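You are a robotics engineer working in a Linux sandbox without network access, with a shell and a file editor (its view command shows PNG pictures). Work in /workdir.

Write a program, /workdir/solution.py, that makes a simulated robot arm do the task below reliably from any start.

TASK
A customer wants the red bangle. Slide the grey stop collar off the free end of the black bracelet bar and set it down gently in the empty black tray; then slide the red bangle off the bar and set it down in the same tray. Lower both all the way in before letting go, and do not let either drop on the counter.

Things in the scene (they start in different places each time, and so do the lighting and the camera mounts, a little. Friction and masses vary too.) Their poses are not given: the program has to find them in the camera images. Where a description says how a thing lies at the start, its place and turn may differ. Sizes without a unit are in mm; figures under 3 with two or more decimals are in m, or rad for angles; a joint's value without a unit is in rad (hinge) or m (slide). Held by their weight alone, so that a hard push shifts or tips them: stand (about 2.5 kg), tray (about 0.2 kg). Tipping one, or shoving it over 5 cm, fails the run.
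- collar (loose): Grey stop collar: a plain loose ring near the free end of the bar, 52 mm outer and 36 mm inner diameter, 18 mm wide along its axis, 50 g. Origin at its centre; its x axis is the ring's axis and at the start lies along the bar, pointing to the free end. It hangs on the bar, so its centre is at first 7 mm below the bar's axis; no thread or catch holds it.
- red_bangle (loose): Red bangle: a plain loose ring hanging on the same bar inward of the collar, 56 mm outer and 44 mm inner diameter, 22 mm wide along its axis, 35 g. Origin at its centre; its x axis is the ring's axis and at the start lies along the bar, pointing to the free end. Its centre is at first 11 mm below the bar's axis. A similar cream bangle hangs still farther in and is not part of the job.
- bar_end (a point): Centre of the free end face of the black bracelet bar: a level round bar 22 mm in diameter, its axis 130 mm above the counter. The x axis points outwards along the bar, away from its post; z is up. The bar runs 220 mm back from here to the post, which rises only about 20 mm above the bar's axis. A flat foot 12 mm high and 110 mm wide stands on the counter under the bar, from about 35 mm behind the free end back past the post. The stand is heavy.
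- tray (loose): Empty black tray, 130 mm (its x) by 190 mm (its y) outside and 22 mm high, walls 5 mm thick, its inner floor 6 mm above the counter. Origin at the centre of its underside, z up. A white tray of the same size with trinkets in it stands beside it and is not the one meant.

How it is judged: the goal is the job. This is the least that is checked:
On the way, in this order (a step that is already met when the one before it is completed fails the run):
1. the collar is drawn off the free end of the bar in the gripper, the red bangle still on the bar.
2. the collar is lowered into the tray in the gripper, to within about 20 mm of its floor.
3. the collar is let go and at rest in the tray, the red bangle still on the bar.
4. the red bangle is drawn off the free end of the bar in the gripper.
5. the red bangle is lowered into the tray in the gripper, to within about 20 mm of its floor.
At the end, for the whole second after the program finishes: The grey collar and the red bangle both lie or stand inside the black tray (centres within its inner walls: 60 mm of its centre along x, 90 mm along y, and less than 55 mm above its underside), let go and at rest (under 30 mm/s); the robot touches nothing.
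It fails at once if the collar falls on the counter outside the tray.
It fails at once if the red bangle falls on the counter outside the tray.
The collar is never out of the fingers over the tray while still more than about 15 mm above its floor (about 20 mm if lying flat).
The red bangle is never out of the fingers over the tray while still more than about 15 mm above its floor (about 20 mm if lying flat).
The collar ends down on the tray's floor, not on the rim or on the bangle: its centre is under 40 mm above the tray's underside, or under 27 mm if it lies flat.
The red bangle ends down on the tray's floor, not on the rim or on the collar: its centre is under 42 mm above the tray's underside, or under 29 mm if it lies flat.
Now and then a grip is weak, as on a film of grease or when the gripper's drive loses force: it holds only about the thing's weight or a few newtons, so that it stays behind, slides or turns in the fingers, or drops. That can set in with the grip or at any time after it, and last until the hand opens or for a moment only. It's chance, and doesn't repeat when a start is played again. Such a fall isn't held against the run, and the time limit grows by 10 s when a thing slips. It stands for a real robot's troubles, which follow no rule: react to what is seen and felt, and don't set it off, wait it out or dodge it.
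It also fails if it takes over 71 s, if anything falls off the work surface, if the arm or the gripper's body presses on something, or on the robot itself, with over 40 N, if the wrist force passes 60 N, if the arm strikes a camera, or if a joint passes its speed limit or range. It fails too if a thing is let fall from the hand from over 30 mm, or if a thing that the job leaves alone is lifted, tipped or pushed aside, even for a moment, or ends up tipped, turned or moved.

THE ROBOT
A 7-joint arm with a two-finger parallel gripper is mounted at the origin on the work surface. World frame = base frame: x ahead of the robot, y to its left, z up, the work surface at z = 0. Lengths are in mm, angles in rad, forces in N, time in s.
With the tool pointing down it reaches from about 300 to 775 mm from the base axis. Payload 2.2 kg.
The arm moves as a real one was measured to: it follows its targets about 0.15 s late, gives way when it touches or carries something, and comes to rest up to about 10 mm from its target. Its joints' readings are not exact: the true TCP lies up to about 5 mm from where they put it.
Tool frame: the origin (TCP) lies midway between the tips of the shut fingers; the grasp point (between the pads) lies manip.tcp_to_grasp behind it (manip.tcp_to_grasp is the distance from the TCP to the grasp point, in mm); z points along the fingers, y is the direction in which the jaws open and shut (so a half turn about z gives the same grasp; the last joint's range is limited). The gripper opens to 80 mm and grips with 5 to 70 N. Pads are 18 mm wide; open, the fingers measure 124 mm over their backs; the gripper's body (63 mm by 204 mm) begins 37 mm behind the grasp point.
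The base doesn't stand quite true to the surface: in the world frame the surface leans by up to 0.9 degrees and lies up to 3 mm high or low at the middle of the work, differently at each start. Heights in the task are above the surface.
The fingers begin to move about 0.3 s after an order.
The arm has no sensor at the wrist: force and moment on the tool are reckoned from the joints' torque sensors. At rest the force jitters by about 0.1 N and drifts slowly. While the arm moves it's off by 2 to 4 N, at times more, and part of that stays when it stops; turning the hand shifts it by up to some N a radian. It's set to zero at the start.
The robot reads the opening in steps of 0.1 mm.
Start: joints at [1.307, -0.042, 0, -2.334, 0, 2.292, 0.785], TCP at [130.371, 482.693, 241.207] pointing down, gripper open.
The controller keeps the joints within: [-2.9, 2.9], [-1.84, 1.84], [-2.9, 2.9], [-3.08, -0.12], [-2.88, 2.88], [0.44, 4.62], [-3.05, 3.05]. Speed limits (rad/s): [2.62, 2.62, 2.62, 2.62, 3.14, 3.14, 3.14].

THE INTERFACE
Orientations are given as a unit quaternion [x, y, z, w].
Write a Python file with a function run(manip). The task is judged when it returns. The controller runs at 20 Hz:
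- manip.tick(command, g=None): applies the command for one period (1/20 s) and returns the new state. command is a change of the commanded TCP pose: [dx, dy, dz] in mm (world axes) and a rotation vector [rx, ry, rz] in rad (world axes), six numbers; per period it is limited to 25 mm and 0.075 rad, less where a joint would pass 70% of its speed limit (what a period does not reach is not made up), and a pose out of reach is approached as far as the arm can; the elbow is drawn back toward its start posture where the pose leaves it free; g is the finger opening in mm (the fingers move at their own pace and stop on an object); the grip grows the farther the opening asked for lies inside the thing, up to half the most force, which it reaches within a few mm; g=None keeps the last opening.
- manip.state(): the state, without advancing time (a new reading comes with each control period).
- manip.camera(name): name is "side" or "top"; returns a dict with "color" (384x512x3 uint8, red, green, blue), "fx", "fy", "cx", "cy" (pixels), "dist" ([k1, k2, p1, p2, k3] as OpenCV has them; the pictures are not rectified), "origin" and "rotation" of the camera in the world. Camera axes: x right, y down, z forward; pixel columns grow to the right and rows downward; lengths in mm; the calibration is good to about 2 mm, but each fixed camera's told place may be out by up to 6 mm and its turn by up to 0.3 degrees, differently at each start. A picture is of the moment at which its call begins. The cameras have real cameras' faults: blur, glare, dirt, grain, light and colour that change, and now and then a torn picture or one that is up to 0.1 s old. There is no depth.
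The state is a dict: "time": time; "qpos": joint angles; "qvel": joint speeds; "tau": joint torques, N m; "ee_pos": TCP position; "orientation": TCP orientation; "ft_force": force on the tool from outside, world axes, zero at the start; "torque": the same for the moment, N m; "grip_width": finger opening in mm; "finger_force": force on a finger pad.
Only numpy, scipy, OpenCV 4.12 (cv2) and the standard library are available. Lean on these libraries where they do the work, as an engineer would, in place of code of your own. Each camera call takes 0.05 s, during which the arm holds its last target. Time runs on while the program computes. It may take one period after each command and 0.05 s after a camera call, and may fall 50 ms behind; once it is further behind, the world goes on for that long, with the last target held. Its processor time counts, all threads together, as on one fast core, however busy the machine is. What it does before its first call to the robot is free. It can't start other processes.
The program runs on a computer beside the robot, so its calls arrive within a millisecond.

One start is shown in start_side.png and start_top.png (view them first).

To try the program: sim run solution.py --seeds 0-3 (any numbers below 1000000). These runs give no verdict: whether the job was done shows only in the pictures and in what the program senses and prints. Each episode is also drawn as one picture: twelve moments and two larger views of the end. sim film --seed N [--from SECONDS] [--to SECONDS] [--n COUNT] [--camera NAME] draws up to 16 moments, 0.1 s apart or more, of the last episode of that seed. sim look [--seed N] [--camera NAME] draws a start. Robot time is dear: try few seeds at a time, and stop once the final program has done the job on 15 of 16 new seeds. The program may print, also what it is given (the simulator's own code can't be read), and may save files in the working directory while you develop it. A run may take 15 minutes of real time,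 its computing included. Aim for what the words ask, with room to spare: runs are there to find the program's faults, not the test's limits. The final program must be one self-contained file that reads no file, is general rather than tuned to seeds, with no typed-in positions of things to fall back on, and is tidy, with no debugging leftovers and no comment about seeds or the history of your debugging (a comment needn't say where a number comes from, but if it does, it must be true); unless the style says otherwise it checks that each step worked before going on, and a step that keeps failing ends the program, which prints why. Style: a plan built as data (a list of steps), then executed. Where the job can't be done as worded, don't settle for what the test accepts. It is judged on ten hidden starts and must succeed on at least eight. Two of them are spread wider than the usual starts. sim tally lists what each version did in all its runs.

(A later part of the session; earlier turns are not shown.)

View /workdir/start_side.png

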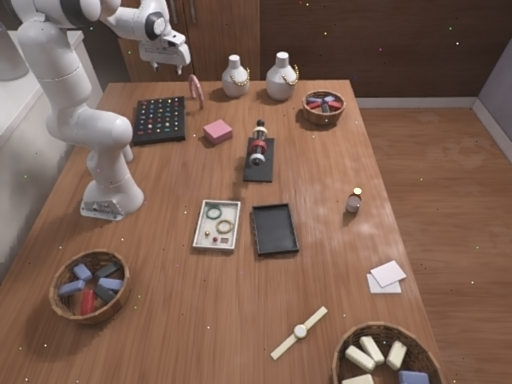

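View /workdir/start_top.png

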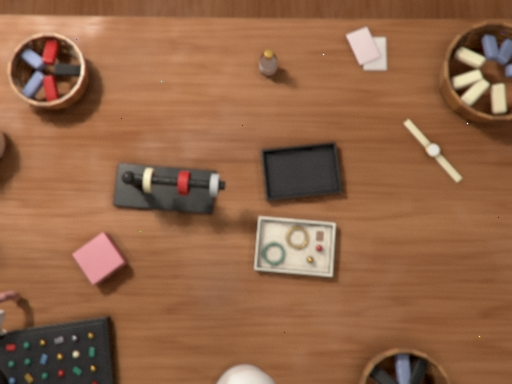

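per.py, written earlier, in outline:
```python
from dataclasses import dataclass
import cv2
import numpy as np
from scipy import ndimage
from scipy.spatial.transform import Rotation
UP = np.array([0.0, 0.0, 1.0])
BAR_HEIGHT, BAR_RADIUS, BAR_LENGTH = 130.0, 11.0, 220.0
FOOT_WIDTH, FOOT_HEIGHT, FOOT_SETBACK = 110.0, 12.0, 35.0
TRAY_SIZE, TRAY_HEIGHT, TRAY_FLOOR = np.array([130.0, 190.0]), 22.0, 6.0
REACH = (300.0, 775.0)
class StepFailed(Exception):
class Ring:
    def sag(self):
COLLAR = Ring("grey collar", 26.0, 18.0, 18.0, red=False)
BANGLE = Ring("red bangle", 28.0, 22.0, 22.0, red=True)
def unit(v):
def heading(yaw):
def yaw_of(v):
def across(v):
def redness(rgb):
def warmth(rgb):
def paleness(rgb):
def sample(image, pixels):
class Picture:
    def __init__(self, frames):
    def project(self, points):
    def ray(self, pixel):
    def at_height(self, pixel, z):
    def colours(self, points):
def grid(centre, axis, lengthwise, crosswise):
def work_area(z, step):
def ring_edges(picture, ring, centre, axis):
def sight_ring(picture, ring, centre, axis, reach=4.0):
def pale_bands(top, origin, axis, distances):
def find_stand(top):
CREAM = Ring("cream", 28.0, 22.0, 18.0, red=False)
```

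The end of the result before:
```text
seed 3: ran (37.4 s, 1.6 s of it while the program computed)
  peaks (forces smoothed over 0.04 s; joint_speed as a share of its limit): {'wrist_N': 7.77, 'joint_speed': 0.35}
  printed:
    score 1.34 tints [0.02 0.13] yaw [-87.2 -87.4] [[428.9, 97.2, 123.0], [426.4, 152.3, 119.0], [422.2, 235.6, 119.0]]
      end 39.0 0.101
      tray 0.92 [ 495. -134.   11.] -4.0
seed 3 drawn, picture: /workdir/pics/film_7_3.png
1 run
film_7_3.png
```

```bash
cd /workdir; cat > a1.py <<'E'
import pickle
from per import *
log,pics,cs,ax,end,tc,ty=pickle.load(open('data/ex1.pkl','rb'))
np.set_printoptions(precision=1,suppress=True,linewidth=200)
for i,s in enumerate(log):
    if i%3==0 or s['tag'] in('touch',): print(s['tag'],round(s['time'],2),s['ee_pos'],'e-ref',s['ee_pos']-s['ref'],'e-cmd',s['ee_pos']-s['cmd'],'r',np.degrees((Rotation.from_quat(s['orientation'])*Rotation.from_quat(s['Rr']).inv()).as_rotvec()),'F',s['ft_force'],round(s['grip_width'],1),round(s['finger_force'],1))
ims=[]
for k in ['open','shut','hover','around','grip','drawn','carried','touch']:
    p=Picture(pics[k]['side']);s=pics[k]['s'];x,y=p.project(s['ee_pos']).astype(int);sc=6
    im=cv2.resize(p.rgb[y-50:y+25,x-40:x+40,::-1].astype(np.uint8),None,fx=sc,fy=sc,interpolation=cv2.INTER_CUBIC)
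    Rm=Rotation.from_quat(s['orientation']).as_matrix()
    for sg in(-1,1):
        q=p.project(s['ee_pos']+sg*Rm[:,1]*s['grip_width']/2);cv2.circle(im,tuple(((q-[x-40,y-50]+.5)*sc).astype(int).tolist()),2,(0,255,0),-1)
    ims.append(im)
cv2.imwrite('o.png',np.vstack([np.hstack(ims[:4]),np.hstack(ims[4:])]))
ims=[Picture(pics[k]['top']).rgb[:,:,::-1].astype(np.uint8) for k in ['open','hover','drawn','carried','up','away']]
cv2.imwrite('o2.png',np.vstack([np.hstack(ims[:3]),np.hstack(ims[3:])]))
E
python3 a1.py
```

View /workdir/o.png

View /workdir/o2.png

View /workdir/pics/film_7_3.png

```text
out 1.73 [130.2 481.9 240.5] e-ref [-0.  0. -0.] e-cmd [-0.  0. -0.] r [-0. -0. -0.] F [-0.4 -0.3 -0.1] 80.5 0.0
out 1.88 [130.2 481.9 240.5] e-ref [-1.4  2.2  0. ] e-cmd [-1.4  2.2  0. ] r [-0. -0.  0.] F [-0.3 -0.3 -0.3] 80.5 0.0
out 2.03 [130.7 481.  239.8] e-ref [-6.1  9.8 -0.5] e-cmd [-6.1  9.8 -0.5] r [-0.1  0.  -0.1] F [-0.1 -0.4 -2.2] 80.5 0.0
out 2.18 [136.3 475.5 236.4] e-ref [-11.4  21.6  -3.6] e-cmd [-11.4  21.6  -3.6] r [-0.5  0.2 -0.5] F [-1.5  0.1 -2.2] 80.5 0.0
out 2.33 [149.5 460.4 233.4] e-ref [-15.3  33.8  -6.1] e-cmd [-15.3  33.8  -6.1] r [-1.1  0.5 -0.3] F [-2.3  1.4 -1.9] 80.5 0.0
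out 2.48 [169.  433.8 232.9] e-ref [-19.   44.   -5.8] e-cmd [-19.   44.   -5.8] r [-1.4  0.8  0.3] F [-1.8 -1.9 -3.7] 80.5 0.0
out 2.63 [194.5 395.9 233. ] e-ref [-21.7  51.1  -4.9] e-cmd [-21.7  51.1  -4.9] r [-1.6  1.   1.3] F [-0.8 -1.3 -1.3] 80.5 0.0
out 2.78 [224.7 349.1 232.6] e-ref [-23.4  55.2  -4.3] e-cmd [-23.4  55.2  -4.3] r [-1.6  1.2  2.7] F [-0.8 -1.6 -1.8] 80.5 0.0
out 2.93 [257.9 296.3 232.1] e-ref [-24.1  56.2  -3.8] e-cmd [-24.1  56.2  -3.8] r [-1.4  1.3  4.3] F [-0.3  0.1 -2.2] 80.5 0.0
out 3.08 [291.5 240.5 231.8] e-ref [-24.3  54.3  -3. ] e-cmd [-24.3  54.3  -3. ] r [-0.9  1.2  6.1] F [-0.7 -0.8 -3. ] 80.5 0.0
out 3.23 [323.4 184.9 232.1] e-ref [-24.2  49.5  -1.8] e-cmd [-24.2  49.5  -1.8] r [-0.3  0.9  8. ] F [-1.2  0.2 -1.7] 80.5 0.0
out 3.38 [350.2 132.5 231.5] e-ref [-25.7  42.1  -1.5] e-cmd [-25.7  42.1  -1.5] r [ 0.1  0.9 10. ] F [-1.7 -0.9 -3.1] 80.5 0.0
out 3.53 [372.2  88.1 234.4] e-ref [-26.8  34.5   2.1] e-cmd [-26.8  34.5   2.1] r [ 0.9  0.5 11.9] F [-0.8 -2.  -1. ] 80.5 0.0
out 3.68 [392.1  51.9 236.8] e-ref [-24.1  25.6   5. ] e-cmd [-24.1  25.6   5. ] r [ 1.2  0.1 13.6] F [ 0.5 -2.7 -1.5] 80.5 0.0
out 3.83 [408.9  24.5 235.8] e-ref [-18.2  15.6   4.4] e-cmd [-18.2  15.6   4.4] r [ 0.4 -0.1 15.2] F [-0.9 -0.9 -2.5] 80.5 0.0
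out 3.98 [420.5   8.4 233.9] e-ref [-11.8   7.9   2.7] e-cmd [-11.8   7.9   2.7] r [-0.1  0.1 16.3] F [-1.1 -0.9 -2. ] 80.5 0.0
out 4.13 [427.1  -0.1 232.2] e-ref [-6.6  1.6  1. ] e-cmd [-6.6  1.6  1. ] r [-0.1  0.4 16.9] F [-0.7 -1.9 -1.8] 80.5 0.0
out 4.28 [429.1  -1.6 231.7] e-ref [-4.6  0.1  0.5] e-cmd [-4.6  0.1  0.5] r [-0.4  0.5 -0.7] F [-1.2 -0.3 -1.5] 80.5 0.0
out 4.43 [429.1  -0.6 232. ] e-ref [-4.6  1.1  0.8] e-cmd [-4.6  1.1  0.8] r [-0.4  0.6 -0.6] F [-2.6 -1.4 -1.1] 80.5 0.0
out 4.58 [429.1  -0.8 232.5] e-ref [-4.6  1.   1.3] e-cmd [-4.6  1.   1.3] r [-0.4  0.6 -0.6] F [-2.7 -1.6 -0.6] 80.5 0.0
out 4.73 [429.2  -1.1 232.6] e-ref [-4.5  0.7  1.4] e-cmd [-6.6  1.1  2. ] r [-0.4  0.6 -0.5] F [-2.7 -0.2 -0.9] 80.5 0.0
out 4.88 [430.6  -1.3 232.1] e-ref [-3.2  0.4  0.9] e-cmd [-7.1  1.   2.1] r [-0.2  0.3 -0.4] F [-2.1  0.3 -0.7] 80.5 0.0
out 5.03 [432.1  -1.7 231.1] e-ref [-1.6  0.  -0.1] e-cmd [-6.8  0.8  1.4] r [-0.1  0.1 -0.2] F [-1.  -0.8 -3.1] 80.5 0.0
out 5.18 [433.4  -1.8 230.7] e-ref [-0.4 -0.1 -0.5] e-cmd [-6.   0.6  0.8] r [-0.  0. -0.] F [ 0.1 -0.3 -3.6] 80.5 0.0
out 5.33 [434.1  -1.8 230.8] e-ref [ 0.3 -0.  -0.4] e-cmd [-5.4  0.7  0.7] r [-0.  -0.   0.1] F [-0.3  0.5 -2.9] 80.5 0.0
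out2 5.48 [434.2  -1.7 231. ] e-ref [0.5 0.  0.6] e-cmd [-5.2  0.7  1.6] r [-0.  -0.   0.1] F [-0.1 -0.3 -2.6] 80.5 0.0
out2 5.63 [434.3  -1.8 230.7] e-ref [ 0.6 -0.1  8.8] e-cmd [-5.1  0.6  9.8] r [-0.   0.   0.1] F [ 0.3 -0.7 -3. ] 80.5 0.0
out2 5.78 [435.   -1.9 224.7] e-ref [ 1.2 -0.2 22. ] e-cmd [-4.4  0.5 23.1] r [-0.   0.1  0.1] F [ 0.8 -1.1 -0.8] 80.5 0.0
out2 5.93 [434.   -1.7 205.7] e-ref [ 0.3 -0.  27.9] e-cmd [-5.4  0.7 28.9] r [0.  0.3 0.1] F [-0.  -1.3 -0. ] 80.5 0.0
out2 6.08 [433.1  -1.6 179.7] e-ref [-0.6  0.1 23.8] e-cmd [-6.3  0.8 24.8] r [-0.   0.5  0.1] F [-0.1  0.6 -2.9] 80.5 0.0
out2 6.23 [433.7  -1.7 156.3] e-ref [-0.1  0.1 12.7] e-cmd [-5.7  0.8 13.7] r [-0.1  0.6  0.1] F [-1.6 -1.4  0.5] 80.5 0.0
out2 6.38 [435.   -1.8 142.1] e-ref [ 1.3 -0.1  0.9] e-cmd [-4.4  0.6  1.9] r [-0.2  0.6  0.1] F [ 0.5  0.1 -2.5] 80.5 0.0
out2 6.53 [435.8  -1.8 138.9] e-ref [ 2.  -0.1 -2.3] e-cmd [-3.6  0.6 -1.2] r [-0.2  0.5  0.1] F [-1.1  0.3  0.7] 80.5 0.0
out2 6.68 [436.2  -2.1 139.1] e-ref [ 2.5 -0.4 -2.1] e-cmd [-3.2  0.3 -1. ] r [-0.2  0.4  0.1] F [-1.   0.5  0.8] 80.5 0.0
out2 6.83 [436.2  -2.1 139.1] e-ref [ 2.5 -0.4 -2.1] e-cmd [-2.8  0.2 -1.3] r [-0.2  0.4  0.1] F [-1.3  0.5  0.7] 80.5 0.0
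out2 6.98 [436.3  -2.1 139.1] e-ref [ 2.6 -0.3 -2.1] e-cmd [-1.6  0.1 -2.3] r [-0.2  0.4  0.1] F [-1.2  0.4  0.6] 80.5 0.0
out2 7.13 [436.5  -2.  139.2] e-ref [ 2.7 -0.3 -2. ] e-cmd [-0.3  0.  -3.1] r [-0.2  0.3  0.1] F [-1.3 -0.7  0.1] 80.5 0.0
out2 7.28 [436.6  -2.  139.2] e-ref [ 2.8 -0.3 -2. ] e-cmd [ 1.1 -0.1 -4. ] r [-0.1  0.3  0. ] F [-0.9 -0.9  0.2] 80.5 0.0
out2 7.43 [436.6  -2.  139.3] e-ref [ 2.9 -0.3 -1.9] e-cmd [ 2.5 -0.2 -4.8] r [-0.1  0.3  0. ] F [-1.3 -0.7 -0.3] 80.5 0.0
out2 7.58 [436.1  -1.9 139.4] e-ref [ 2.4 -0.2 -1.8] e-cmd [ 3.2 -0.3 -5.6] r [-0.1  0.2 -0. ] F [-0.4 -1.8 -0.6] 80.5 0.0
shut 8.03 [434.4  -1.8 140.9] e-ref [ 0.7 -0.  -0.3] e-cmd [ 1.5 -0.1 -4.1] r [ 0.   0.1 -0. ] F [ 0.2 -0.8 -1.7] 80.5 0.0
shut 8.18 [434.4  -1.6 140.8] e-ref [ 0.7  0.1 -0.4] e-cmd [ 1.5  0.  -4.1] r [ 0.   0.1 -0. ] F [-0.  -1.2 -2.1] 80.5 0.0
shut 8.33 [434.4  -1.6 140.8] e-ref [ 0.7  0.1 -0.4] e-cmd [ 1.5  0.  -4.1] r [ 0.   0.1 -0. ] F [ 0.1 -1.2 -2.2] 69.7 0.0
shut 8.48 [434.4  -1.6 140.9] e-ref [ 0.7  0.1 -0.3] e-cmd [ 1.5  0.  -4.1] r [ 0.   0.1 -0. ] F [-0.1 -1.2 -2.3] 54.9 0.0
shut 8.63 [434.4  -1.6 140.9] e-ref [ 0.7  0.1 -0.3] e-cmd [ 1.5  0.1 -4.1] r [ 0.1  0.1 -0. ] F [-0.1 -0.9 -2.7] 39.9 0.0
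shut 8.78 [434.4  -1.6 140.9] e-ref [ 0.7  0.1 -0.3] e-cmd [ 1.5  0.1 -4.1] r [ 0.1  0.1 -0.1] F [-0.1 -0.7 -2.3] 24.9 0.0
shut 8.93 [434.4  -1.6 140.9] e-ref [ 0.7  0.2 -0.3] e-cmd [ 1.5  0.1 -4.1] r [ 0.1  0.1 -0.1] F [-0.1 -0.6 -2.4] 9.8 0.0
shut 9.08 [434.4  -1.6 140.9] e-ref [ 0.7  0.2 -0.3] e-cmd [ 1.5  0.1 -4.1] r [ 0.1  0.1 -0.1] F [-0.1 -0.5 -2.5] 0.6 0.0
open 9.53 [434.4  -1.6 140.9] e-ref [ 0.7  0.1 -0.3] e-cmd [ 1.5  0.1 -4.1] r [ 0.1  0.1 -0.1] F [-0.5 -0.5 -2.2] 0.4 0.0
open 9.68 [434.4  -1.5 140.9] e-ref [ 0.7  0.2 -0.3] e-cmd [ 1.5  0.2 -4.1] r [ 0.1  0.1 -0. ] F [-0.4 -0.3 -2.5] 0.4 0.0
open 9.83 [434.4  -1.5 140.9] e-ref [ 0.7  0.2 -0.3] e-cmd [ 1.5  0.2 -4.1] r [ 0.1  0.1 -0. ] F [-0.4 -0.5 -2.3] 11.2 0.0
open 9.98 [434.4  -1.5 140.9] e-ref [ 0.7  0.2 -0.3] e-cmd [ 1.5  0.2 -4.1] r [ 0.1  0.1 -0.1] F [-0.4 -0.5 -2.1] 26.1 0.0
open 10.13 [434.4  -1.5 140.9] e-ref [ 0.7  0.2 -0.3] e-cmd [ 1.5  0.2 -4.1] r [ 0.1  0.1 -0.1] F [-0.5 -0.4 -2. ] 41.0 0.0
open 10.28 [434.4  -1.5 140.9] e-ref [ 0.7  0.3 -0.3] e-cmd [ 1.5  0.2 -4.1] r [ 0.1  0.1 -0.1] F [-0.5 -0.5 -2.1] 56.2 0.0
open 10.43 [434.4  -1.5 140.9] e-ref [ 0.7  0.3 -0.3] e-cmd [ 1.5  0.2 -4.1] r [ 0.1  0.1 -0.1] F [-0.6 -0.3 -2.4] 71.1 0.0
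open 10.58 [434.4  -1.5 140.9] e-ref [ 0.7  0.3 -0.3] e-cmd [ 1.5  0.2 -4.1] r [ 0.1  0.1 -0.1] F [-0.5 -0.3 -2.2] 79.5 0.0
hover 10.73 [434.4  -1.4 140.9] e-ref [ 0.8 -1.3 -1. ] e-cmd [ 1.6 -1.3 -4.8] r [ 0.1  0.1 -0. ] F [-0.5 -0.6 -2.4] 79.9 0.0
hover 10.88 [434.6   0.2 141.2] e-ref [ 1.3 -8.3 -4.5] e-cmd [ 2.1 -8.4 -8.2] r [0.2 0.  0.1] F [-1.  -1.2 -1.2] 80.1 0.0
hover 11.03 [435.7   8.1 144. ] e-ref [  3.3 -17.4  -9. ] e-cmd [  4.1 -17.5 -12.7] r [ 0.3 -0.4  0.9] F [-0.8 -2.7 -3.6] 80.1 0.0
hover 11.18 [438.1  24.3 151. ] e-ref [  6.7 -23.4 -11.7] e-cmd [  7.5 -23.5 -15.5] r [ 0.4 -1.3  1.4] F [-0.1 -1.1 -1.2] 80.1 0.0
hover 11.33 [437.8  48.  160.3] e-ref [  7.6 -21.9 -12.1] e-cmd [  8.4 -22.  -15.9] r [ 0.4 -1.9  1.6] F [-0.3  0.1 -2.6] 80.1 0.0
hover 11.48 [434.7  71.3 170.3] e-ref [  5.3 -15.6  -9.5] e-cmd [  6.1 -15.6 -13.2] r [ 0.5 -2.2  1.7] F [-2.8 -0.2 -3.5] 80.1 0.0
hover 11.63 [432.7  87.6 178.9] e-ref [ 3.7 -7.9 -4.6] e-cmd [ 4.5 -8.  -8.4] r [ 0.5 -2.4  1.7] F [-1.8 -0.9 -0.8] 80.1 0.0
hover 11.78 [432.   94.9 182.9] e-ref [ 3.1 -2.2 -1.3] e-cmd [ 3.9 -2.3 -5.1] r [ 0.5 -2.4  1.5] F [-1.4 -1.5 -1.8] 80.1 0.0
hover 11.93 [431.7  95.6 183.1] e-ref [ 2.8 -1.5 -1.1] e-cmd [ 3.6 -1.6 -4.8] r [ 0.5 -2.3  1.4] F [-0.3 -0.5 -3.1] 80.1 0.0
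hover 12.08 [431.6  95.6 183.1] e-ref [ 2.7 -1.5 -1.1] e-cmd [ 3.5 -1.6 -4.9] r [ 0.5 -2.3  1.3] F [-0.3 -1.  -3. ] 80.1 0.0
hover 12.23 [431.6  95.6 183.1] e-ref [ 2.7 -1.5 -1.1] e-cmd [ 3.9 -1.8 -5. ] r [ 0.5 -2.3  1.3] F [-0.3 -1.1 -3.1] 80.1 0.0
hover 12.38 [430.8  95.6 183. ] e-ref [ 1.9 -1.6 -1.2] e-cmd [ 4.3 -2.6 -5.6] r [ 0.4 -1.9  1.1] F [-0.6 -1.5 -1.3] 80.1 0.0
hover 12.53 [429.6  96.3 184. ] e-ref [ 0.6 -0.9 -0.2] e-cmd [ 3.7 -2.5 -5. ] r [ 0.3 -1.2  0.6] F [-1.   0.5 -2.6] 80.1 0.0
hover 12.68 [428.7  97.1 185.3] e-ref [-0.2 -0.   1.1] e-cmd [ 2.9 -1.9 -3.6] r [ 0.1 -0.5  0.2] F [-0.9 -1.8 -2.7] 80.1 0.0
hover 12.83 [428.   97.4 185.8] e-ref [-0.9  0.3  1.6] e-cmd [ 2.  -1.5 -2.5] r [ 0.  -0.1 -0.1] F [-1.9 -0.8 -1.4] 80.1 0.0
hover 12.98 [427.6  97.4 185.8] e-ref [-1.3  0.3  1.6] e-cmd [ 1.2 -1.4 -1.7] r [-0.   0.1 -0.2] F [-0.8 -0.6 -3.3] 80.1 0.0
down 13.43 [427.6  97.4 185.8] e-ref [-1.3  0.2  2.8] e-cmd [ 1.2 -1.4 -0.6] r [-0.   0.1 -0.2] F [-0.9 -0.5 -3.3] 80.1 0.0
down 13.58 [427.6  97.4 185.8] e-ref [-1.4  0.2  8.8] e-cmd [ 1.1 -1.4  5.4] r [ 0.   0.1 -0.2] F [-0.9 -0.4 -3.6] 80.1 0.0
down 13.73 [426.4  97.2 182.4] e-ref [-2.5  0.1 17.5] e-cmd [-0.  -1.6 14.1] r [-0.1  0.5 -0.2] F [-2.  -1.7 -2.3] 80.1 0.0
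down 13.88 [423.1  96.7 171.8] e-ref [-5.8 -0.5 22.6] e-cmd [-3.4 -2.2 19.2] r [-0.2  1.7 -0.2] F [-0.6 -0.3 -0.5] 80.1 0.0
down 14.03 [422.2  96.7 155.9] e-ref [-6.8 -0.5 22.4] e-cmd [-4.3 -2.2 19. ] r [-0.2  2.1 -0.2] F [-2.  -0.4 -2.4] 80.1 0.0
down 14.18 [422.2  96.9 138.9] e-ref [-6.8 -0.3 17.5] e-cmd [-4.3 -2.  14.1] r [-0.2  2.3 -0.2] F [-0.1 -0.9 -0.5] 80.1 0.0
down 14.33 [422.7  97.1 125.8] e-ref [-6.2 -0.  10.5] e-cmd [-3.7 -1.7  7.1] r [-0.1  2.3 -0.3] F [ 0.8 -0.7 -1.6] 80.1 0.0
down 14.48 [423.2  97.3 119.1] e-ref [-5.8  0.1  4.9] e-cmd [-3.3 -1.6  1.5] r [-0.1  2.3 -0.3] F [-1.6  0.5 -2.5] 80.1 0.0
down 14.63 [423.6  97.4 118.2] e-ref [-5.3  0.2  4. ] e-cmd [-2.8 -1.4  0.6] r [-0.   2.2 -0.3] F [-3.5 -0.  -2.9] 80.1 0.0
down 14.78 [423.7  97.5 118.3] e-ref [-5.2  0.3  4.1] e-cmd [-2.7 -1.4  0.7] r [-0.   2.2 -0.3] F [-3.5  0.3 -2.7] 80.1 0.0
down 14.93 [423.7  97.4 118.3] e-ref [-5.2  0.3  4.1] e-cmd [-3.5 -1.3  1.3] r [-0.   2.2 -0.3] F [-3.4  0.3 -2.6] 80.1 0.0
down 15.08 [425.   97.6 118.7] e-ref [-3.9  0.5  4.5] e-cmd [-4.4 -1.   3.6] r [ 0.   1.8 -0.3] F [-3.1 -2.3 -3.2] 80.1 0.0
down 15.23 [427.4  97.9 118.1] e-ref [-1.6  0.8  3.9] e-cmd [-3.5 -0.4  5.1] r [ 0.2  1.1 -0.3] F [-0.9 -1.3 -0. ] 80.1 0.0
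down 15.38 [428.3  98.  115.5] e-ref [-0.6  0.8  1.3] e-cmd [-3.  -0.   3.8] r [ 0.3  0.5 -0.3] F [-0.3 -1.3 -1.4] 80.1 0.0
down 15.53 [428.9  98.  113.5] e-ref [-0.   0.9 -0.7] e-cmd [-2.6  0.4  2. ] r [ 0.4  0.1 -0.3] F [ 0.  -1.8 -3.2] 80.1 0.0
down 15.68 [429.3  98.1 113.2] e-ref [ 0.4  0.9 -1. ] e-cmd [-2.1  0.9  1.3] r [ 0.4 -0.  -0.3] F [ 0.9 -0.6 -1.4] 80.1 0.0
grip 16.13 [429.5  97.8 113.2] e-ref [ 0.6  0.7 -1. ] e-cmd [-2.   0.6  1.4] r [ 0.3 -0.1 -0.1] F [ 1.4 -1.6 -0.8] 80.1 0.0
grip 16.28 [429.5  97.8 113.2] e-ref [ 0.6  0.6 -1. ] e-cmd [-2.   0.6  1.4] r [ 0.3 -0.1 -0.1] F [ 1.3 -1.6 -0.6] 80.1 0.0
grip 16.43 [429.5  97.8 113.2] e-ref [ 0.6  0.6 -1. ] e-cmd [-2.   0.6  1.4] r [ 0.3 -0.1 -0.1] F [ 1.1 -1.5 -0.6] 69.1 0.0
grip 16.58 [429.6  97.8 113.2] e-ref [ 0.7  0.6 -1. ] e-cmd [-1.9  0.6  1.4] r [ 0.3 -0.1 -0.1] F [ 1.2 -0.7 -1.8] 54.3 0.2
grip 16.73 [429.7  97.8 113.3] e-ref [ 0.8  0.6 -0.9] e-cmd [-1.8  0.6  1.4] r [ 0.3 -0.2 -0.1] F [ 0.4 -1.  -1.9] 51.8 35.0
grip 16.88 [429.7  97.8 113.3] e-ref [ 0.8  0.6 -0.9] e-cmd [-1.8  0.6  1.4] r [ 0.3 -0.2 -0.1] F [ 0.2 -1.1 -1.9] 51.8 35.0
grip 17.03 [429.7  97.8 113.3] e-ref [ 0.8  0.6 -0.9] e-cmd [-1.8  0.6  1.4] r [ 0.3 -0.2 -0.1] F [ 0.3 -0.8 -1.8] 51.8 35.0
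grip 17.18 [429.7  97.8 113.3] e-ref [ 0.8  0.6 -0.9] e-cmd [-1.8  0.6  1.4] r [ 0.3 -0.2 -0.1] F [ 0.4 -0.8 -1.7] 51.8 35.0
lift 17.63 [429.7  97.8 113.3] e-ref [ 0.8  0.6 -2. ] e-cmd [-1.8  0.6  0.3] r [ 0.3 -0.2 -0.1] F [ 0.4 -0.8 -1.6] 51.8 35.0
lift 17.78 [429.7  97.8 113.3] e-ref [ 0.8  0.6 -5.7] e-cmd [-1.8  0.6 -3.3] r [ 0.3 -0.2 -0.1] F [ 0.3 -0.7 -1.6] 51.8 35.0
lift 17.93 [429.8  97.8 113.3] e-ref [ 0.8  0.7 -7.8] e-cmd [-1.7  0.6 -5.5] r [ 0.3 -0.2 -0.1] F [ 0.3 -0.6 -1.8] 51.8 35.0
lift 18.08 [430.   98.  113.5] e-ref [ 1.1  0.8 -7.7] e-cmd [-1.4  0.8 -5.3] r [ 0.3 -0.2 -0.1] F [ 0.1 -1.1 -2.1] 51.8 35.0
lift 18.23 [430.1  98.  113.6] e-ref [ 1.2  0.9 -7.6] e-cmd [-1.3  0.8 -5.3] r [ 0.3 -0.2 -0.1] F [ 0.5 -1.9 -1.7] 51.8 35.0
lift 18.38 [430.1  98.  113.6] e-ref [ 1.2  0.8 -7.6] e-cmd [-1.3  0.8 -5.3] r [ 0.3 -0.2 -0.1] F [ 1.  -2.1 -1.5] 51.8 35.0
lift 18.53 [430.3  98.  113.7] e-ref [ 1.3  0.9 -7.5] e-cmd [-0.6  1.2 -8.5] r [ 0.3 -0.2 -0.1] F [ 1.  -2.3 -2.1] 51.8 35.0
lift 18.68 [431.3  98.2 115.8] e-ref [ 2.4  1.  -5.4] e-cmd [ 1.1  1.7 -9.6] r [ 0.3 -0.5 -0.1] F [-0.8  0.9 -3.4] 51.8 35.0
draw 18.83 [433.   98.4 119.2] e-ref [ 4.1  1.3 -2. ] e-cmd [ 3.6  2.3 -7.7] r [ 0.3 -0.9 -0. ] F [ 0.8 -0.1 -2.5] 51.8 35.0
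draw 18.98 [433.9  98.5 121.2] e-ref [ 4.9  2.9 -0. ] e-cmd [ 4.5  3.9 -5.7] r [ 0.3 -1.2  0. ] F [-0.9 -0.9 -3.2] 51.8 35.0
draw 19.13 [434.1  97.2 121.2] e-ref [ 4.9  6.9 -0. ] e-cmd [ 4.4  7.9 -5.7] r [ 0.3 -1.2 -0.1] F [-1.5 -0.2 -2.6] 51.8 35.0
draw 19.28 [434.5  92.6 120.7] e-ref [ 4.8 12.  -0.5] e-cmd [ 4.3 13.  -6.1] r [ 0.2 -1.2 -0.6] F [-0.7 -1.  -1.2] 51.8 35.0
draw 19.43 [434.9  83.9 120.2] e-ref [ 4.6 16.5 -1. ] e-cmd [ 4.1 17.5 -6.7] r [ 0.1 -1.1 -1.2] F [-0.1  0.3 -2.2] 51.8 35.0
draw 19.58 [435.7  70.5 120.2] e-ref [ 4.6 17.7 -1. ] e-cmd [ 4.2 18.8 -6.7] r [-0.1 -1.  -1.5] F [ 0.3 -0.8 -2.4] 51.8 35.0
draw 19.73 [436.5  54.6 120.4] e-ref [ 4.8 15.7 -0.8] e-cmd [ 4.3 16.7 -6.5] r [-0.1 -1.  -1.6] F [-0.2  0.2 -2.3] 51.8 35.0
draw 19.88 [437.1  40.2 120.6] e-ref [ 4.8 12.3 -0.6] e-cmd [ 4.3 13.4 -6.3] r [-0.2 -1.  -1.6] F [ 0.4  0.8 -2. ] 51.8 35.0
draw 20.03 [437.5  29.3 120.7] e-ref [ 4.8  8.3 -0.5] e-cmd [ 4.4  9.3 -6.2] r [-0.3 -1.  -1.5] F [-2.6  0.2 -1.8] 51.8 35.0
draw 20.18 [437.7  23.  120.7] e-ref [ 5.   4.5 -0.5] e-cmd [ 4.5  5.6 -6.2] r [-0.3 -1.  -1.4] F [-0.8 -2.4 -1. ] 51.8 35.0
draw 20.33 [437.8  20.8 120.7] e-ref [ 5.1  2.6 -0.5] e-cmd [ 4.6  3.6 -6.2] r [-0.3 -1.  -1.3] F [-3.3 -0.8 -2.5] 51.8 35.0
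draw 20.48 [437.8  20.7 120.7] e-ref [ 5.1  2.5 -0.5] e-cmd [ 4.6  3.5 -6.2] r [-0.3 -1.  -1.3] F [-2.8  0.1 -3.4] 51.8 35.0
draw 20.63 [437.8  20.7 120.7] e-ref [ 5.   2.4 -0.5] e-cmd [ 4.6  3.5 -6.2] r [-0.3 -1.  -1.3] F [-2.6 -0.  -3.3] 51.8 35.0
draw 20.78 [437.8  20.4 120.7] e-ref [ 5.   2.2 -0.5] e-cmd [ 6.1  3.9 -6.4] r [-0.3 -1.  -1.3] F [-2.8 -0.3 -3.1] 51.8 35.0
draw 20.93 [437.1  19.4 120.4] e-ref [ 4.3  1.2 -0.8] e-cmd [ 7.6  3.7 -6.9] r [-0.3 -0.9 -0.9] F [ 0.   0.3 -2.5] 51.8 35.0
draw 21.08 [435.2  17.8 120.4] e-ref [ 2.5 -0.5 -0.8] e-cmd [ 7.4  2.4 -7.3] r [-0.3 -0.7 -0.4] F [-1.3 -0.9 -2.5] 51.8 35.0
draw 21.23 [433.6  16.9 121. ] e-ref [ 0.8 -1.3 -0.2] e-cmd [ 6.6  1.2 -7. ] r [-0.3 -0.3  0. ] F [-1.  -1.  -1.3] 51.8 35.0
< truncated lines 122-123 >
....5 121.7] e-ref [-0.7 -0.7  0.5] e-cmd [ 5.2  0.9 -6.1] r [-0.3  0.   0.4] F [ 0.4 -1.5 -1.6] 51.8 35.0
carry 21.98 [432.1  17.5 121.7] e-ref [-1.4  1.4  0.7] e-cmd [ 4.6  3.  -5.9] r [-0.3  0.   0.4] F [ 0.6 -1.1 -1.9] 51.8 35.0
carry 22.13 [432.2  15.5 121.7] e-ref [-3.8  7.6  1.5] e-cmd [ 2.1  9.1 -5.1] r [-0.3  0.   0.3] F [-0.4 -1.4 -2.3] 51.8 35.0
carry 22.28 [432.4   7.9 121.7] e-ref [-8.4 15.6  3.2] e-cmd [-2.5 17.2 -3.4] r [-0.3  0.   0. ] F [ 0.3  2.2 -2.5] 51.8 35.0
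carry 22.43 [434.4  -7.8 123. ] e-ref [-13.4  22.5   6.8] e-cmd [-7.4 24.1  0.2] r [-0.3 -0.2 -0.5] F [-1.4  1.3 -3.5] 51.8 35.0
carry 22.58 [439.5 -31.8 125.2] e-ref [-16.9  26.2  11.9] e-cmd [-10.9  27.8   5.3] r [-0.4 -0.6 -1.3] F [-0.9 -0.6 -4.2] 51.8 35.0
carry 22.73 [446.8 -60.3 123.9] e-ref [-18.8  27.5  13.7] e-cmd [-12.8  29.1   7.1] r [-0.5 -0.8 -2.3] F [ 0.2 -0.4 -2. ] 51.8 35.0
carry 22.88 [455.7 -90.4 120.4] e-ref [-18.8  26.2  13.2] e-cmd [-12.9  27.8   6.6] r [-0.7 -0.8 -3.3] F [-0.6  0.1 -1.9] 51.8 35.0
carry 23.03 [ 464.6 -119.1  116.7] e-ref [-17.4  22.   12.1] e-cmd [-11.5  23.6   5.5] r [-0.8 -0.8 -4.3] F [ 0.6 -1.3 -1. ] 51.8 35.0
carry 23.18 [ 472.5 -143.4  113.6] e-ref [-15.2  15.8  10.9] e-cmd [-9.2 17.4  4.3] r [-0.8 -0.7 -5.2] F [-0.1  0.1 -2. ] 51.8 35.0
carry 23.33 [ 478.6 -161.   111. ] e-ref [-12.4   8.7   9.4] e-cmd [-6.4 10.3  2.7] r [-0.9 -0.5 -5.8] F [-0.  -2.5 -2. ] 51.8 35.0
carry 23.48 [ 482.3 -171.5  109.1] e-ref [-9.8  2.1  7.9] e-cmd [-3.8  3.7  1.2] r [-0.9 -0.4 -6.1] F [ 0.6  0.7 -2.6] 51.8 35.0
carry 23.63 [ 484.  -175.4  108.1] e-ref [-8.2 -1.5  6.9] e-cmd [-2.2  0.1  0.3] r [-1.  -0.2  0.5] F [ 0.6 -0.5 -2.8] 51.8 35.0
carry 23.78 [ 484.6 -174.8  108. ] e-ref [-7.6 -0.9  6.8] e-cmd [-1.7  0.7  0.1] r [-0.9 -0.1  0.6] F [-1.4  0.4 -2.3] 51.8 35.0
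carry 23.93 [ 484.8 -174.2  107.9] e-ref [-7.4 -0.3  6.7] e-cmd [-1.5  1.3  0. ] r [-0.8 -0.2  0.6] F [-1.4 -0.1 -1.5] 51.8 35.0
carry 24.08 [ 484.8 -174.3  107.8] e-ref [-7.4 -0.4  6.6] e-cmd [-3.7  1.1  1.9] r [-0.7 -0.2  0.6] F [-1.  -0.2 -1.4] 51.8 35.0
carry 24.23 [ 485.9 -174.1  107.3] e-ref [-6.3 -0.2  6.1] e-cmd [-5.8  1.1  4.4] r [-0.6 -0.2  0.6] F [-2.7  0.  -1.4] 51.8 35.0
carry 24.38 [ 488.6 -174.1  104.7] e-ref [-3.6 -0.2  3.5] e-cmd [-5.6  1.   4.2] r [-0.5 -0.1  0.6] F [-1.2  0.6 -1.5] 51.8 35.0
carry 24.53 [ 491.3 -174.3  101.4] e-ref [-0.9 -0.4  0.2] e-cmd [-4.1  0.7  2. ] r [-0.2  0.   0.5] F [-0.  -1.9 -2.7] 51.8 35.0
carry 24.68 [ 493.1 -174.6   99.5] e-ref [ 0.9 -0.7 -1.7] e-cmd [-2.4  0.2 -0.1] r [-0.1  0.1  0.3] F [-0.8 -0.1 -2.2] 51.8 35.0
low 25.13 [ 493.8 -174.6   99.6] e-ref [ 1.5 -0.6 -1.6] e-cmd [-1.4  0.  -0.6] r [0.1 0.1 0.2] F [-1.4  0.2 -3.1] 51.8 35.0
low 25.28 [ 493.8 -174.4   99.6] e-ref [ 1.6 -0.5  1.9] e-cmd [-1.4  0.2  2.9] r [0.2 0.1 0.2] F [-1.2  0.4 -3.2] 51.8 35.0
low 25.43 [ 493.1 -174.    97.9] e-ref [ 0.9 -0.1 11.3] e-cmd [-2.   0.6 12.3] r [0.3 0.2 0.2] F [-0.8 -1.  -2.1] 51.8 35.0
low 25.58 [ 489.3 -172.6   88.6] e-ref [-3.   1.3 18.4] e-cmd [-5.9  1.9 19.5] r [0.6 1.2 0.2] F [ 0.1 -0.6 -2.3] 51.8 35.0
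low 25.73 [ 486.6 -171.7   72.9] e-ref [-5.6  2.2 19.1] e-cmd [-8.5  2.9 20.1] r [0.9 1.9 0.2] F [-1.  -0.  -1.6] 51.8 35.0
low 25.88 [ 486.5 -171.6   55.1] e-ref [-5.7  2.3 12.3] e-cmd [-8.6  3.  13.3] r [0.9 2.  0.1] F [-1.6  0.5 -1.5] 51.8 35.0
low 26.03 [ 487.6 -172.1   42.3] e-ref [-4.6  1.8  3. ] e-cmd [-7.6  2.5  4. ] r [0.9 2.1 0.1] F [-2.  -1.2 -2.5] 51.8 35.0
low 26.18 [ 489.1 -172.6   38.3] e-ref [-3.1  1.3 -0.9] e-cmd [-6.   2.   0.1] r [0.9 2.  0.1] F [ 0.2  0.4 -2.9] 51.8 35.0
low 26.33 [ 490.4 -172.9   38.9] e-ref [-1.8  1.  -0.3] e-cmd [-4.7  1.7  0.7] r [0.9 1.8 0.1] F [-1.4  0.2 -2.9] 51.8 35.0
low 26.48 [ 490.6 -172.8   39. ] e-ref [-1.6  1.1 -0.2] e-cmd [-4.6  1.7  0.8] r [1.  1.8 0. ] F [-0.6  0.4 -2.8] 51.8 35.0
low 26.63 [ 490.9 -172.8   39.1] e-ref [-1.4  1.1 -0.1] e-cmd [-5.   2.3  0.8] r [1.  1.7 0. ] F [-0.5  0.5 -3.1] 51.8 35.0
low 26.78 [ 493.  -173.6   39.9] e-ref [0.8 0.3 0.7] e-cmd [-3.2  1.8  1.6] r [0.8 1.1 0. ] F [-1.2 -1.  -3.2] 51.8 35.0
low 26.93 [ 494.1 -174.1   39.9] e-ref [ 1.9 -0.2  0.7] e-cmd [-1.5  1.4  2. ] r [0.5 0.5 0. ] F [ 0.1 -1.5 -1.8] 51.8 35.0
low 27.08 [ 493.4 -174.    38.8] e-ref [ 1.2 -0.1 -0.4] e-cmd [-1.4  1.4  1.1] r [0.3 0.1 0. ] F [-0.6 -1.3 -2. ] 51.8 35.0
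low 27.23 [ 492.8 -173.9   38.1] e-ref [ 0.6 -0.  -1.1] e-cmd [-1.6  1.5  0.1] r [ 0.2 -0.2  0. ] F [-0.2 -2.  -2.6] 51.8 35.0
touch 27.33 [ 492.7 -173.9   38. ] e-ref [ 0.5 -0.  -0.6] e-cmd [-1.6  1.4  0.4] r [ 0.2 -0.2  0. ] F [-0.8 -2.4 -3.4] 51.8 35.0
touch 27.38 [ 492.7 -173.9   38. ] e-ref [ 0.5 -0.  -0. ] e-cmd [-1.6  1.4  1. ] r [ 0.2 -0.2  0. ] F [-0.8 -2.1 -3.2] 51.8 35.0
touch 27.43 [ 492.7 -173.9   38. ] e-ref [ 0.5 -0.   0.6] e-cmd [-1.6  1.4  1.6] r [ 0.2 -0.3  0. ] F [-1.1 -2.3 -3.6] 51.8 35.0
touch 27.48 [ 492.7 -173.9   37.9] e-ref [0.5 0.  1.1] e-cmd [-1.6  1.5  2.2] r [ 0.2 -0.3  0. ] F [-1.  -1.9 -3.3] 51.8 35.0
touch 27.53 [ 492.5 -173.8   37.8] e-ref [0.3 0.1 1.6] e-cmd [-1.8  1.6  2.6] r [ 0.2 -0.3  0. ] F [-1.7 -1.5 -3.4] 51.8 35.0
touch 27.58 [ 492.3 -173.6   37.6] e-ref [0.1 0.3 2. ] e-cmd [-2.   1.7  3.1] r [ 0.2 -0.3  0. ] F [-0.8 -1.9 -4.1] 51.8 35.0
touch 27.63 [ 492.1 -173.5   37.4] e-ref [-0.1  0.4  2.4] e-cmd [-2.2  1.9  3.4] r [ 0.2 -0.3  0. ] F [-0.7 -2.2 -4.3] 51.8 35.0
touch 27.68 [ 492.  -173.4   37.1] e-ref [-0.3  0.5  2.7] e-cmd [-2.3  2.   3.7] r [ 0.2 -0.3  0. ] F [-0.5 -2.8 -3.6] 51.8 35.0
touch 27.73 [ 491.8 -173.3   36.6] e-ref [-0.4  0.6  2.8] e-cmd [-2.5  2.1  3.9] r [ 0.2 -0.3  0. ] F [ 0.2 -2.5 -3.8] 51.8 35.0
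touch 27.78 [ 491.8 -173.2   36.1] e-ref [-0.4  0.7  2.9] e-cmd [-2.5  2.2  3.9] r [ 0.2 -0.3  0. ] F [-1.3 -2.7 -3.6] 51.8 35.0
touch 27.83 [ 491.7 -173.1   35.4] e-ref [-0.5  0.8  2.8] e-cmd [-2.6  2.2  3.9] r [ 0.2 -0.3  0.1] F [-0.5 -3.6 -2.8] 51.8 35.0
touch 27.88 [ 491.6 -173.1   34.7] e-ref [-0.7  0.8  2.7] e-cmd [-2.7  2.3  3.8] r [ 0.2 -0.3  0. ] F [ 0.1 -3.7 -2.2] 51.8 35.0
touch 27.93 [ 491.4 -173.    34.1] e-ref [-0.8  0.9  2.7] e-cmd [-2.9  2.3  3.7] r [ 0.2 -0.3  0. ] F [-0.4 -3.  -1.1] 51.8 35.0
touch 27.98 [ 491.3 -173.    33.4] e-ref [-0.9  0.9  2.6] e-cmd [-3.   2.3  3.6] r [ 0.2 -0.3  0. ] F [-0.3 -3.2 -1.8] 51.8 35.0
touch 28.03 [ 491.2 -173.    32.8] e-ref [-1.   0.9  2.6] e-cmd [-3.1  2.4  3.6] r [ 0.2 -0.3  0. ] F [-1.1 -2.  -2.5] 51.8 35.0
touch 28.08 [ 491.1 -173.    32.2] e-ref [-1.1  0.9  2.6] e-cmd [-3.2  2.4  3.6] r [ 0.2 -0.3  0. ] F [-1.7 -1.6 -2.7] 51.8 35.0
touch 28.13 [ 491.1 -172.9   31.6] e-ref [-1.2  1.   2.6] e-cmd [-3.2  2.4  3.6] r [ 0.2 -0.3  0. ] F [-1.6 -1.  -2.4] 51.8 35.0
touch 28.18 [ 491.  -172.9   31. ] e-ref [-1.2  1.   2.6] e-cmd [-3.3  2.5  3.7] r [ 0.2 -0.3  0. ] F [-0.2 -1.6 -2.1] 51.8 35.0
touch 28.23 [ 490.9 -172.9   30.5] e-ref [-1.3  1.1  2.7] e-cmd [-3.4  2.5  3.7] r [ 0.2 -0.3  0. ] F [-0.3 -2.3 -2.1] 51.8 35.0
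touch 28.28 [ 490.8 -172.8   29.9] e-ref [-1.4  1.1  2.7] e-cmd [-3.5  2.6  3.8] r [ 0.2 -0.3  0. ] F [ 0.7 -1.7 -2.1] 51.8 35.0
touch 28.33 [ 490.7 -172.8   29.4] e-ref [-1.5  1.1  2.8] e-cmd [-3.6  2.6  3.8] r [ 0.2 -0.3  0. ] F [ 0.6 -1.6 -2.3] 51.8 35.0
touch 28.38 [ 490.6 -172.7   28.8] e-ref [-1.6  1.2  2.8] e-cmd [-3.6  2.6  3.8] r [ 0.2 -0.3  0. ] F [ 0.8 -1.1 -2.9] 51.8 35.0
touch 28.43 [ 490.6 -172.7   28.2] e-ref [-1.7  1.2  2.8] e-cmd [-3.7  2.7  3.9] r [ 0.2 -0.3  0. ] F [ 0.7 -0.6 -2.7] 51.8 35.0
touch 28.48 [ 490.5 -172.6   27.6] e-ref [-1.7  1.3  2.8] e-cmd [-3.8  2.7  3.9] r [ 0.2 -0.3  0. ] F [-0.2 -0.1 -3. ] 51.8 35.0
touch 28.53 [ 490.4 -172.6   27.1] e-ref [-1.8  1.3  2.9] e-cmd [-3.9  2.8  3.9] r [ 0.2 -0.3 -0. ] F [ 0.2 -0.8 -2.5] 51.8 35.0
touch 28.58 [ 490.3 -172.5   26.5] e-ref [-1.9  1.4  2.9] e-cmd [-4.   2.8  3.9] r [ 0.2 -0.3 -0. ] F [ 0.8 -0.1 -3. ] 51.8 35.0
touch 28.63 [ 490.2 -172.5   25.9] e-ref [-2.   1.4  2.9] e-cmd [-4.1  2.9  3.9] r [ 0.2 -0.3 -0. ] F [ 0.5 -0.1 -2.7] 51.8 35.0
touch 28.68 [ 490.1 -172.5   25.3] e-ref [-2.1  1.4  2.9] e-cmd [-4.2  2.9  4. ] r [ 0.2 -0.3 -0. ] F [ 0.3  0.3 -1.8] 51.8 35.0
touch 28.73 [ 490.  -172.4   24.7] e-ref [-2.2  1.5  2.9] e-cmd [-4.3  2.9  4. ] r [ 0.2 -0.4 -0. ] F [ 0.2 -0.6 -2.6] 51.8 35.0
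touch 28.78 [ 489.9 -172.4   24.2] e-ref [-2.3  1.5  3. ] e-cmd [-4.4  3.   4. ] r [ 0.3 -0.4 -0. ] F [-0.4  0.1 -2. ] 51.8 35.0
touch 28.83 [ 489.8 -172.3   23.6] e-ref [-2.4  1.6  3. ] e-cmd [-4.5  3.   4. ] r [ 0.3 -0.4 -0. ] F [ 0.7  0.9 -3. ] 51.8 35.0
touch 28.88 [ 489.7 -172.3   23. ] e-ref [-2.5  1.6  3. ] e-cmd [-4.6  3.1  4.1] r [ 0.3 -0.4 -0. ] F [ 0.7 -0.5 -3.4] 51.8 35.0
touch 28.93 [ 489.6 -172.3   22.5] e-ref [-2.6  1.6  3.1] e-cmd [-4.7  3.1  4.1] r [ 0.2 -0.4 -0. ] F [ 0.6 -0.3 -2.7] 51.8 35.0
touch 28.98 [ 489.5 -172.3   21.9] e-ref [-2.7  1.7  3.1] e-cmd [-4.8  3.1  4.1] r [ 0.2 -0.4  0. ] F [ 0.1 -1.4 -2.6] 51.8 35.0
touch 29.03 [ 489.4 -172.2   21.3] e-ref [-2.8  1.7  3.1] e-cmd [-4.9  3.1  4.2] r [ 0.2 -0.4  0. ] F [ 0.7 -1.1 -1.8] 51.8 35.0
touch 29.08 [ 489.3 -172.2   20.8] e-ref [-2.9  1.7  3.2] e-cmd [-5.   3.2  4.2] r [ 0.2 -0.4  0. ] F [-0.  -0.6 -2.2] 51.8 35.0
touch 29.13 [ 489.3 -172.3   20.5] e-ref [-2.9  1.6  3.5] e-cmd [-5.   3.1  4.5] r [ 0.2 -0.4  0. ] F [-1.8  0.5  0.7] 51.8 35.0
touch 29.18 [ 489.5 -172.4   20.5] e-ref [-2.8  1.5  4.1] e-cmd [-4.8  3.   5.2] r [ 0.2 -0.5  0. ] F [-1.   1.  -0.6] 51.8 35.0
touch 29.23 [ 489.5 -172.4   20.5] e-ref [-2.7  1.5  4.7] e-cmd [-4.8  3.   5.7] r [ 0.2 -0.5  0. ] F [-1.3  0.5  0.1] 51.8 35.0
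touch 29.28 [ 489.5 -172.4   20.5] e-ref [-2.7  1.5  5.3] e-cmd [-4.8  3.   6.3] r [ 0.2 -0.5  0. ] F [-1.8  0.7  0.7] 51.8 35.0
touch 29.33 [ 489.5 -172.4   20.4] e-ref [-2.7  1.5  5.8] e-cmd [-4.8  3.   6.9] r [ 0.2 -0.5  0. ] F [-2.1  0.3  1.5] 51.8 35.0
touch 29.38 [ 489.5 -172.4   20.4] e-ref [-2.7  1.5  6.4] e-cmd [-4.8  2.9  7.5] r [ 0.2 -0.5  0. ] F [-1.9  0.6  2.3] 51.8 35.0
touch 29.43 [ 489.6 -172.4   20.4] e-ref [-2.6  1.5  7. ] e-cmd [-4.7  2.9  8. ] r [ 0.2 -0.5  0. ] F [-1.7  0.9  3.1] 51.8 35.0
touch 29.48 [ 489.6 -172.5   20.4] e-ref [-2.6  1.4  7.6] e-cmd [-4.7  2.9  8.6] r [ 0.2 -0.5  0. ] F [-1.7  1.   3.8] 51.8 35.0
touch 29.53 [ 489.6 -172.5   20.3] e-ref [-2.6  1.4  8.1] e-cmd [-4.7  2.9  9.2] r [ 0.2 -0.5  0. ] F [-1.6  0.7  4.4] 51.8 35.0
touch 29.58 [ 489.7 -172.5   20.3] e-ref [-2.5  1.4  8.7] e-cmd [-4.6  2.9  9.8] r [ 0.2 -0.5  0. ] F [-1.5  1.1  4.9] 51.8 35.0
wait 29.63 [ 489.7 -172.5   20.3] e-ref [-2.5  1.4  8.7] e-cmd [-4.6  2.8  9.7] r [ 0.2 -0.5  0. ] F [-1.7  1.3  5.8] 51.8 35.0
wait 29.78 [ 489.7 -172.5   20.3] e-ref [-2.5  1.4  8.7] e-cmd [-4.6  2.8  9.7] r [ 0.2 -0.6  0. ] F [-1.6  1.4  6.6] 51.8 35.0
wait 29.93 [ 489.7 -172.5   20.3] e-ref [-2.5  1.4  8.7] e-cmd [-4.6  2.8  9.7] r [ 0.2 -0.6  0. ] F [-1.5  1.5  6.7] 51.8 35.0
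rel 30.38 [ 489.7 -172.5   20.3] e-ref [-2.5  1.4  8.7] e-cmd [-4.6  2.8  9.7] r [ 0.2 -0.6  0. ] F [-1.7  1.2  6.8] 51.8 35.0
rel 30.53 [ 489.7 -172.5   20.3] e-ref [-2.5  1.4  8.7] e-cmd [-4.6  2.8  9.7] r [ 0.2 -0.6  0. ] F [-1.9  1.1  6.8] 51.8 35.0
rel 30.68 [ 489.1 -172.3   18.5] e-ref [-3.1  1.6  6.9] e-cmd [-5.2  3.1  7.9] r [ 0.2 -0.5  0. ] F [ 0.  -0.4 -1.2] 58.0 0.0
rel 30.83 [ 488.3 -171.9   13.4] e-ref [-3.9  2.   1.8] e-cmd [-6.   3.4  2.8] r [ 0.2 -0.4  0. ] F [-0.9 -0.6 -0.5] 67.4 0.0
rel 30.98 [ 489.3 -172.2   12.7] e-ref [-2.9  1.7  1.1] e-cmd [-5.   3.1  2.1] r [ 0.2 -0.5  0. ] F [-0.9 -0.4  0.1] 68.0 0.0
rel 31.13 [ 489.9 -172.5   13. ] e-ref [-2.3  1.4  1.4] e-cmd [-4.4  2.9  2.5] r [ 0.1 -0.5  0. ] F [ 0.1 -0.5 -1.1] 68.0 0.0
rel 31.28 [ 489.9 -172.5   13. ] e-ref [-2.3  1.4  1.4] e-cmd [-4.4  2.9  2.4] r [ 0.1 -0.5  0. ] F [-0.1 -0.6 -1.3] 68.0 0.0
rel 31.43 [ 489.9 -172.5   13. ] e-ref [-2.3  1.4  1.4] e-cmd [-4.4  2.9  2.4] r [ 0.1 -0.5  0. ] F [-0.1 -0.7 -1.3] 68.0 0.0
up 31.58 [ 489.9 -172.5   13. ] e-ref [-2.3  1.4  0.6] e-cmd [-4.4  2.9  1.6] r [ 0.1 -0.5  0. ] F [-0.1 -0.6 -1.1] 68.0 0.0
up 31.73 [ 490.2 -172.6   13.2] e-ref [-2.   1.3 -8.7] e-cmd [-4.1  2.8 -7.7] r [ 0.1 -0.6  0. ] F [-0.2 -0.8 -1.1] 68.0 0.0
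up 31.88 [ 493.9 -173.8   16.4] e-ref [  1.7   0.1 -26.8] e-cmd [ -0.3   1.5 -25.8] r [-0. -1.  0.] F [-0.6 -0.3 -3.4] 68.0 0.0
up 32.03 [ 501.6 -176.2   32.7] e-ref [  9.4  -2.3 -37.9] e-cmd [  7.3  -0.8 -36.9] r [-0.4 -2.2  0. ] F [-0.1 -0.7 -2.5] 68.0 0.0
up 32.18 [ 506.6 -177.3   61.9] e-ref [ 14.4  -3.3 -33. ] e-cmd [ 12.3  -1.9 -32. ] r [-0.4 -2.7  0. ] F [-0.1  1.  -3.2] 68.0 0.0
up 32.33 [ 505.8 -176.7   90.8] e-ref [ 13.6  -2.8 -17.8] e-cmd [ 11.5  -1.3 -16.8] r [-0.2 -2.6  0. ] F [-0.3 -2.7 -3.2] 68.0 0.0
up 32.48 [ 502.2 -175.4  106.6] e-ref [10.  -1.5 -4.6] e-cmd [ 7.9 -0.1 -3.6] r [-0.1 -2.5  0. ] F [-1.8 -1.9 -1.9] 68.0 0.0
up 32.63 [ 499.6 -174.6  108.3] e-ref [ 7.4 -0.7 -2.9] e-cmd [ 5.3  0.8 -1.9] r [-0.  -2.3  0. ] F [-0.8 -1.5 -2.1] 68.0 0.0
up 32.78 [ 498.3 -174.2  107.3] e-ref [ 6.1 -0.3 -3.9] e-cmd [ 4.   1.2 -2.9] r [ 0.  -2.1  0. ] F [-0.2 -1.2 -0.5] 68.0 0.0
away 33.23 [ 498.3 -174.2  107.3] e-ref [ 6.1 -0.4 -4. ] e-cmd [ 4.   1.1 -2.9] r [ 0.  -2.1  0. ] F [ 0.3 -0.7 -0.2] 68.0 0.0
away 33.38 [ 498.3 -174.1  107.3] e-ref [ 7.3 -4.3 -5.1] e-cmd [ 5.2 -2.8 -4. ] r [ 0.  -2.1  0. ] F [ 0.1 -1.  -0.6] 68.0 0.0
away 33.53 [ 498.2 -171.   106.6] e-ref [ 11.8 -16.3  -9.9] e-cmd [  9.7 -14.8  -8.8] r [ 0.1 -2.   0. ] F [ 0.8 -2.6 -2.6] 68.0 0.0
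away 33.68 [ 496.2 -157.1  107.1] e-ref [ 18.7 -32.2 -17.5] e-cmd [ 16.7 -30.8 -16.5] r [ 0.4 -1.8  0.1] F [-0.8 -1.5 -3. ] 68.0 0.0
away 33.83 [ 491.  -125.9  113.7] e-ref [ 26.9 -45.7 -23.2] e-cmd [ 24.8 -44.2 -22.1] r [ 0.6 -1.7  0.3] F [ 0.2 -3.1 -2.1] 68.0 0.0
away 33.98 [480.4 -76.8 126.2] e-ref [ 33.3 -53.3 -26.3] e-cmd [ 31.2 -51.8 -25.2] r [ 0.8 -1.6  0.6] F [-0.8 -2.8 -2.5] 68.0 0.0
away 34.13 [463.6 -15.6 143. ] e-ref [ 35.9 -56.5 -27.1] e-cmd [ 33.8 -55.1 -26. ] r [ 0.8 -1.4  1. ] F [-0.7 -0.8 -1.8] 68.0 0.0
away 34.28 [442.4  50.7 162.5] e-ref [ 34.6 -56.5 -25.8] e-cmd [ 32.5 -55.  -24.7] r [ 0.3 -1.4  1.6] F [-0.8 -1.3 -2.9] 68.0 0.0
away 34.43 [419.3 117.4 182.9] e-ref [ 30.1 -52.1 -22.5] e-cmd [ 28.1 -50.7 -21.5] r [-0.2 -1.7  1.9] F [-1.1 -0.6 -0.3] 68.0 0.0
away 34.58 [395.7 178.1 201.1] e-ref [ 22.5 -44.6 -18.9] e-cmd [ 20.4 -43.1 -17.8] r [-0.2 -2.3  1.9] F [-1.1 -1.1 -3.2] 68.0 0.0
away 34.73 [376.5 228.1 216.6] e-ref [ 15.2 -34.5 -14.3] e-cmd [ 13.2 -33.1 -13.3] r [-0.2 -2.8  1.7] F [-1.6  0.4 -3.2] 68.0 0.0
away 34.88 [363.6 264.7 229.2] e-ref [  9.8 -22.7  -8.5] e-cmd [  7.7 -21.3  -7.5] r [-0.  -3.   1.4] F [-0.6 -0.  -2.4] 68.0 0.0
away 35.03 [355.3 286.3 238.3] e-ref [  4.8 -11.9  -2.4] e-cmd [  2.7 -10.5  -1.4] r [ 0.2 -3.1  1. ] F [-1.  0. -2.] 68.0 0.0
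away 35.18 [351.8 296.3 240.9] e-ref [ 1.8 -3.7 -0.3] e-cmd [-0.3 -2.2  0.8] r [ 0.3 -2.8  0.7] F [ 0.9 -0.2 -2.1] 68.0 0.0
away 35.33 [351.8 298.1 239.9] e-ref [ 1.8 -1.9 -1.3] e-cmd [-0.3 -0.4 -0.2] r [ 0.5 -2.5  0.4] F [-1.5 -1.5 -1.5] 68.0 0.0
away 35.48 [352.6 297.6 239.2] e-ref [ 2.6 -2.4 -2. ] e-cmd [ 0.5 -0.9 -0.9] r [ 0.6 -2.2  0.2] F [-1.  -1.5 -0.1] 68.0 0.0
```

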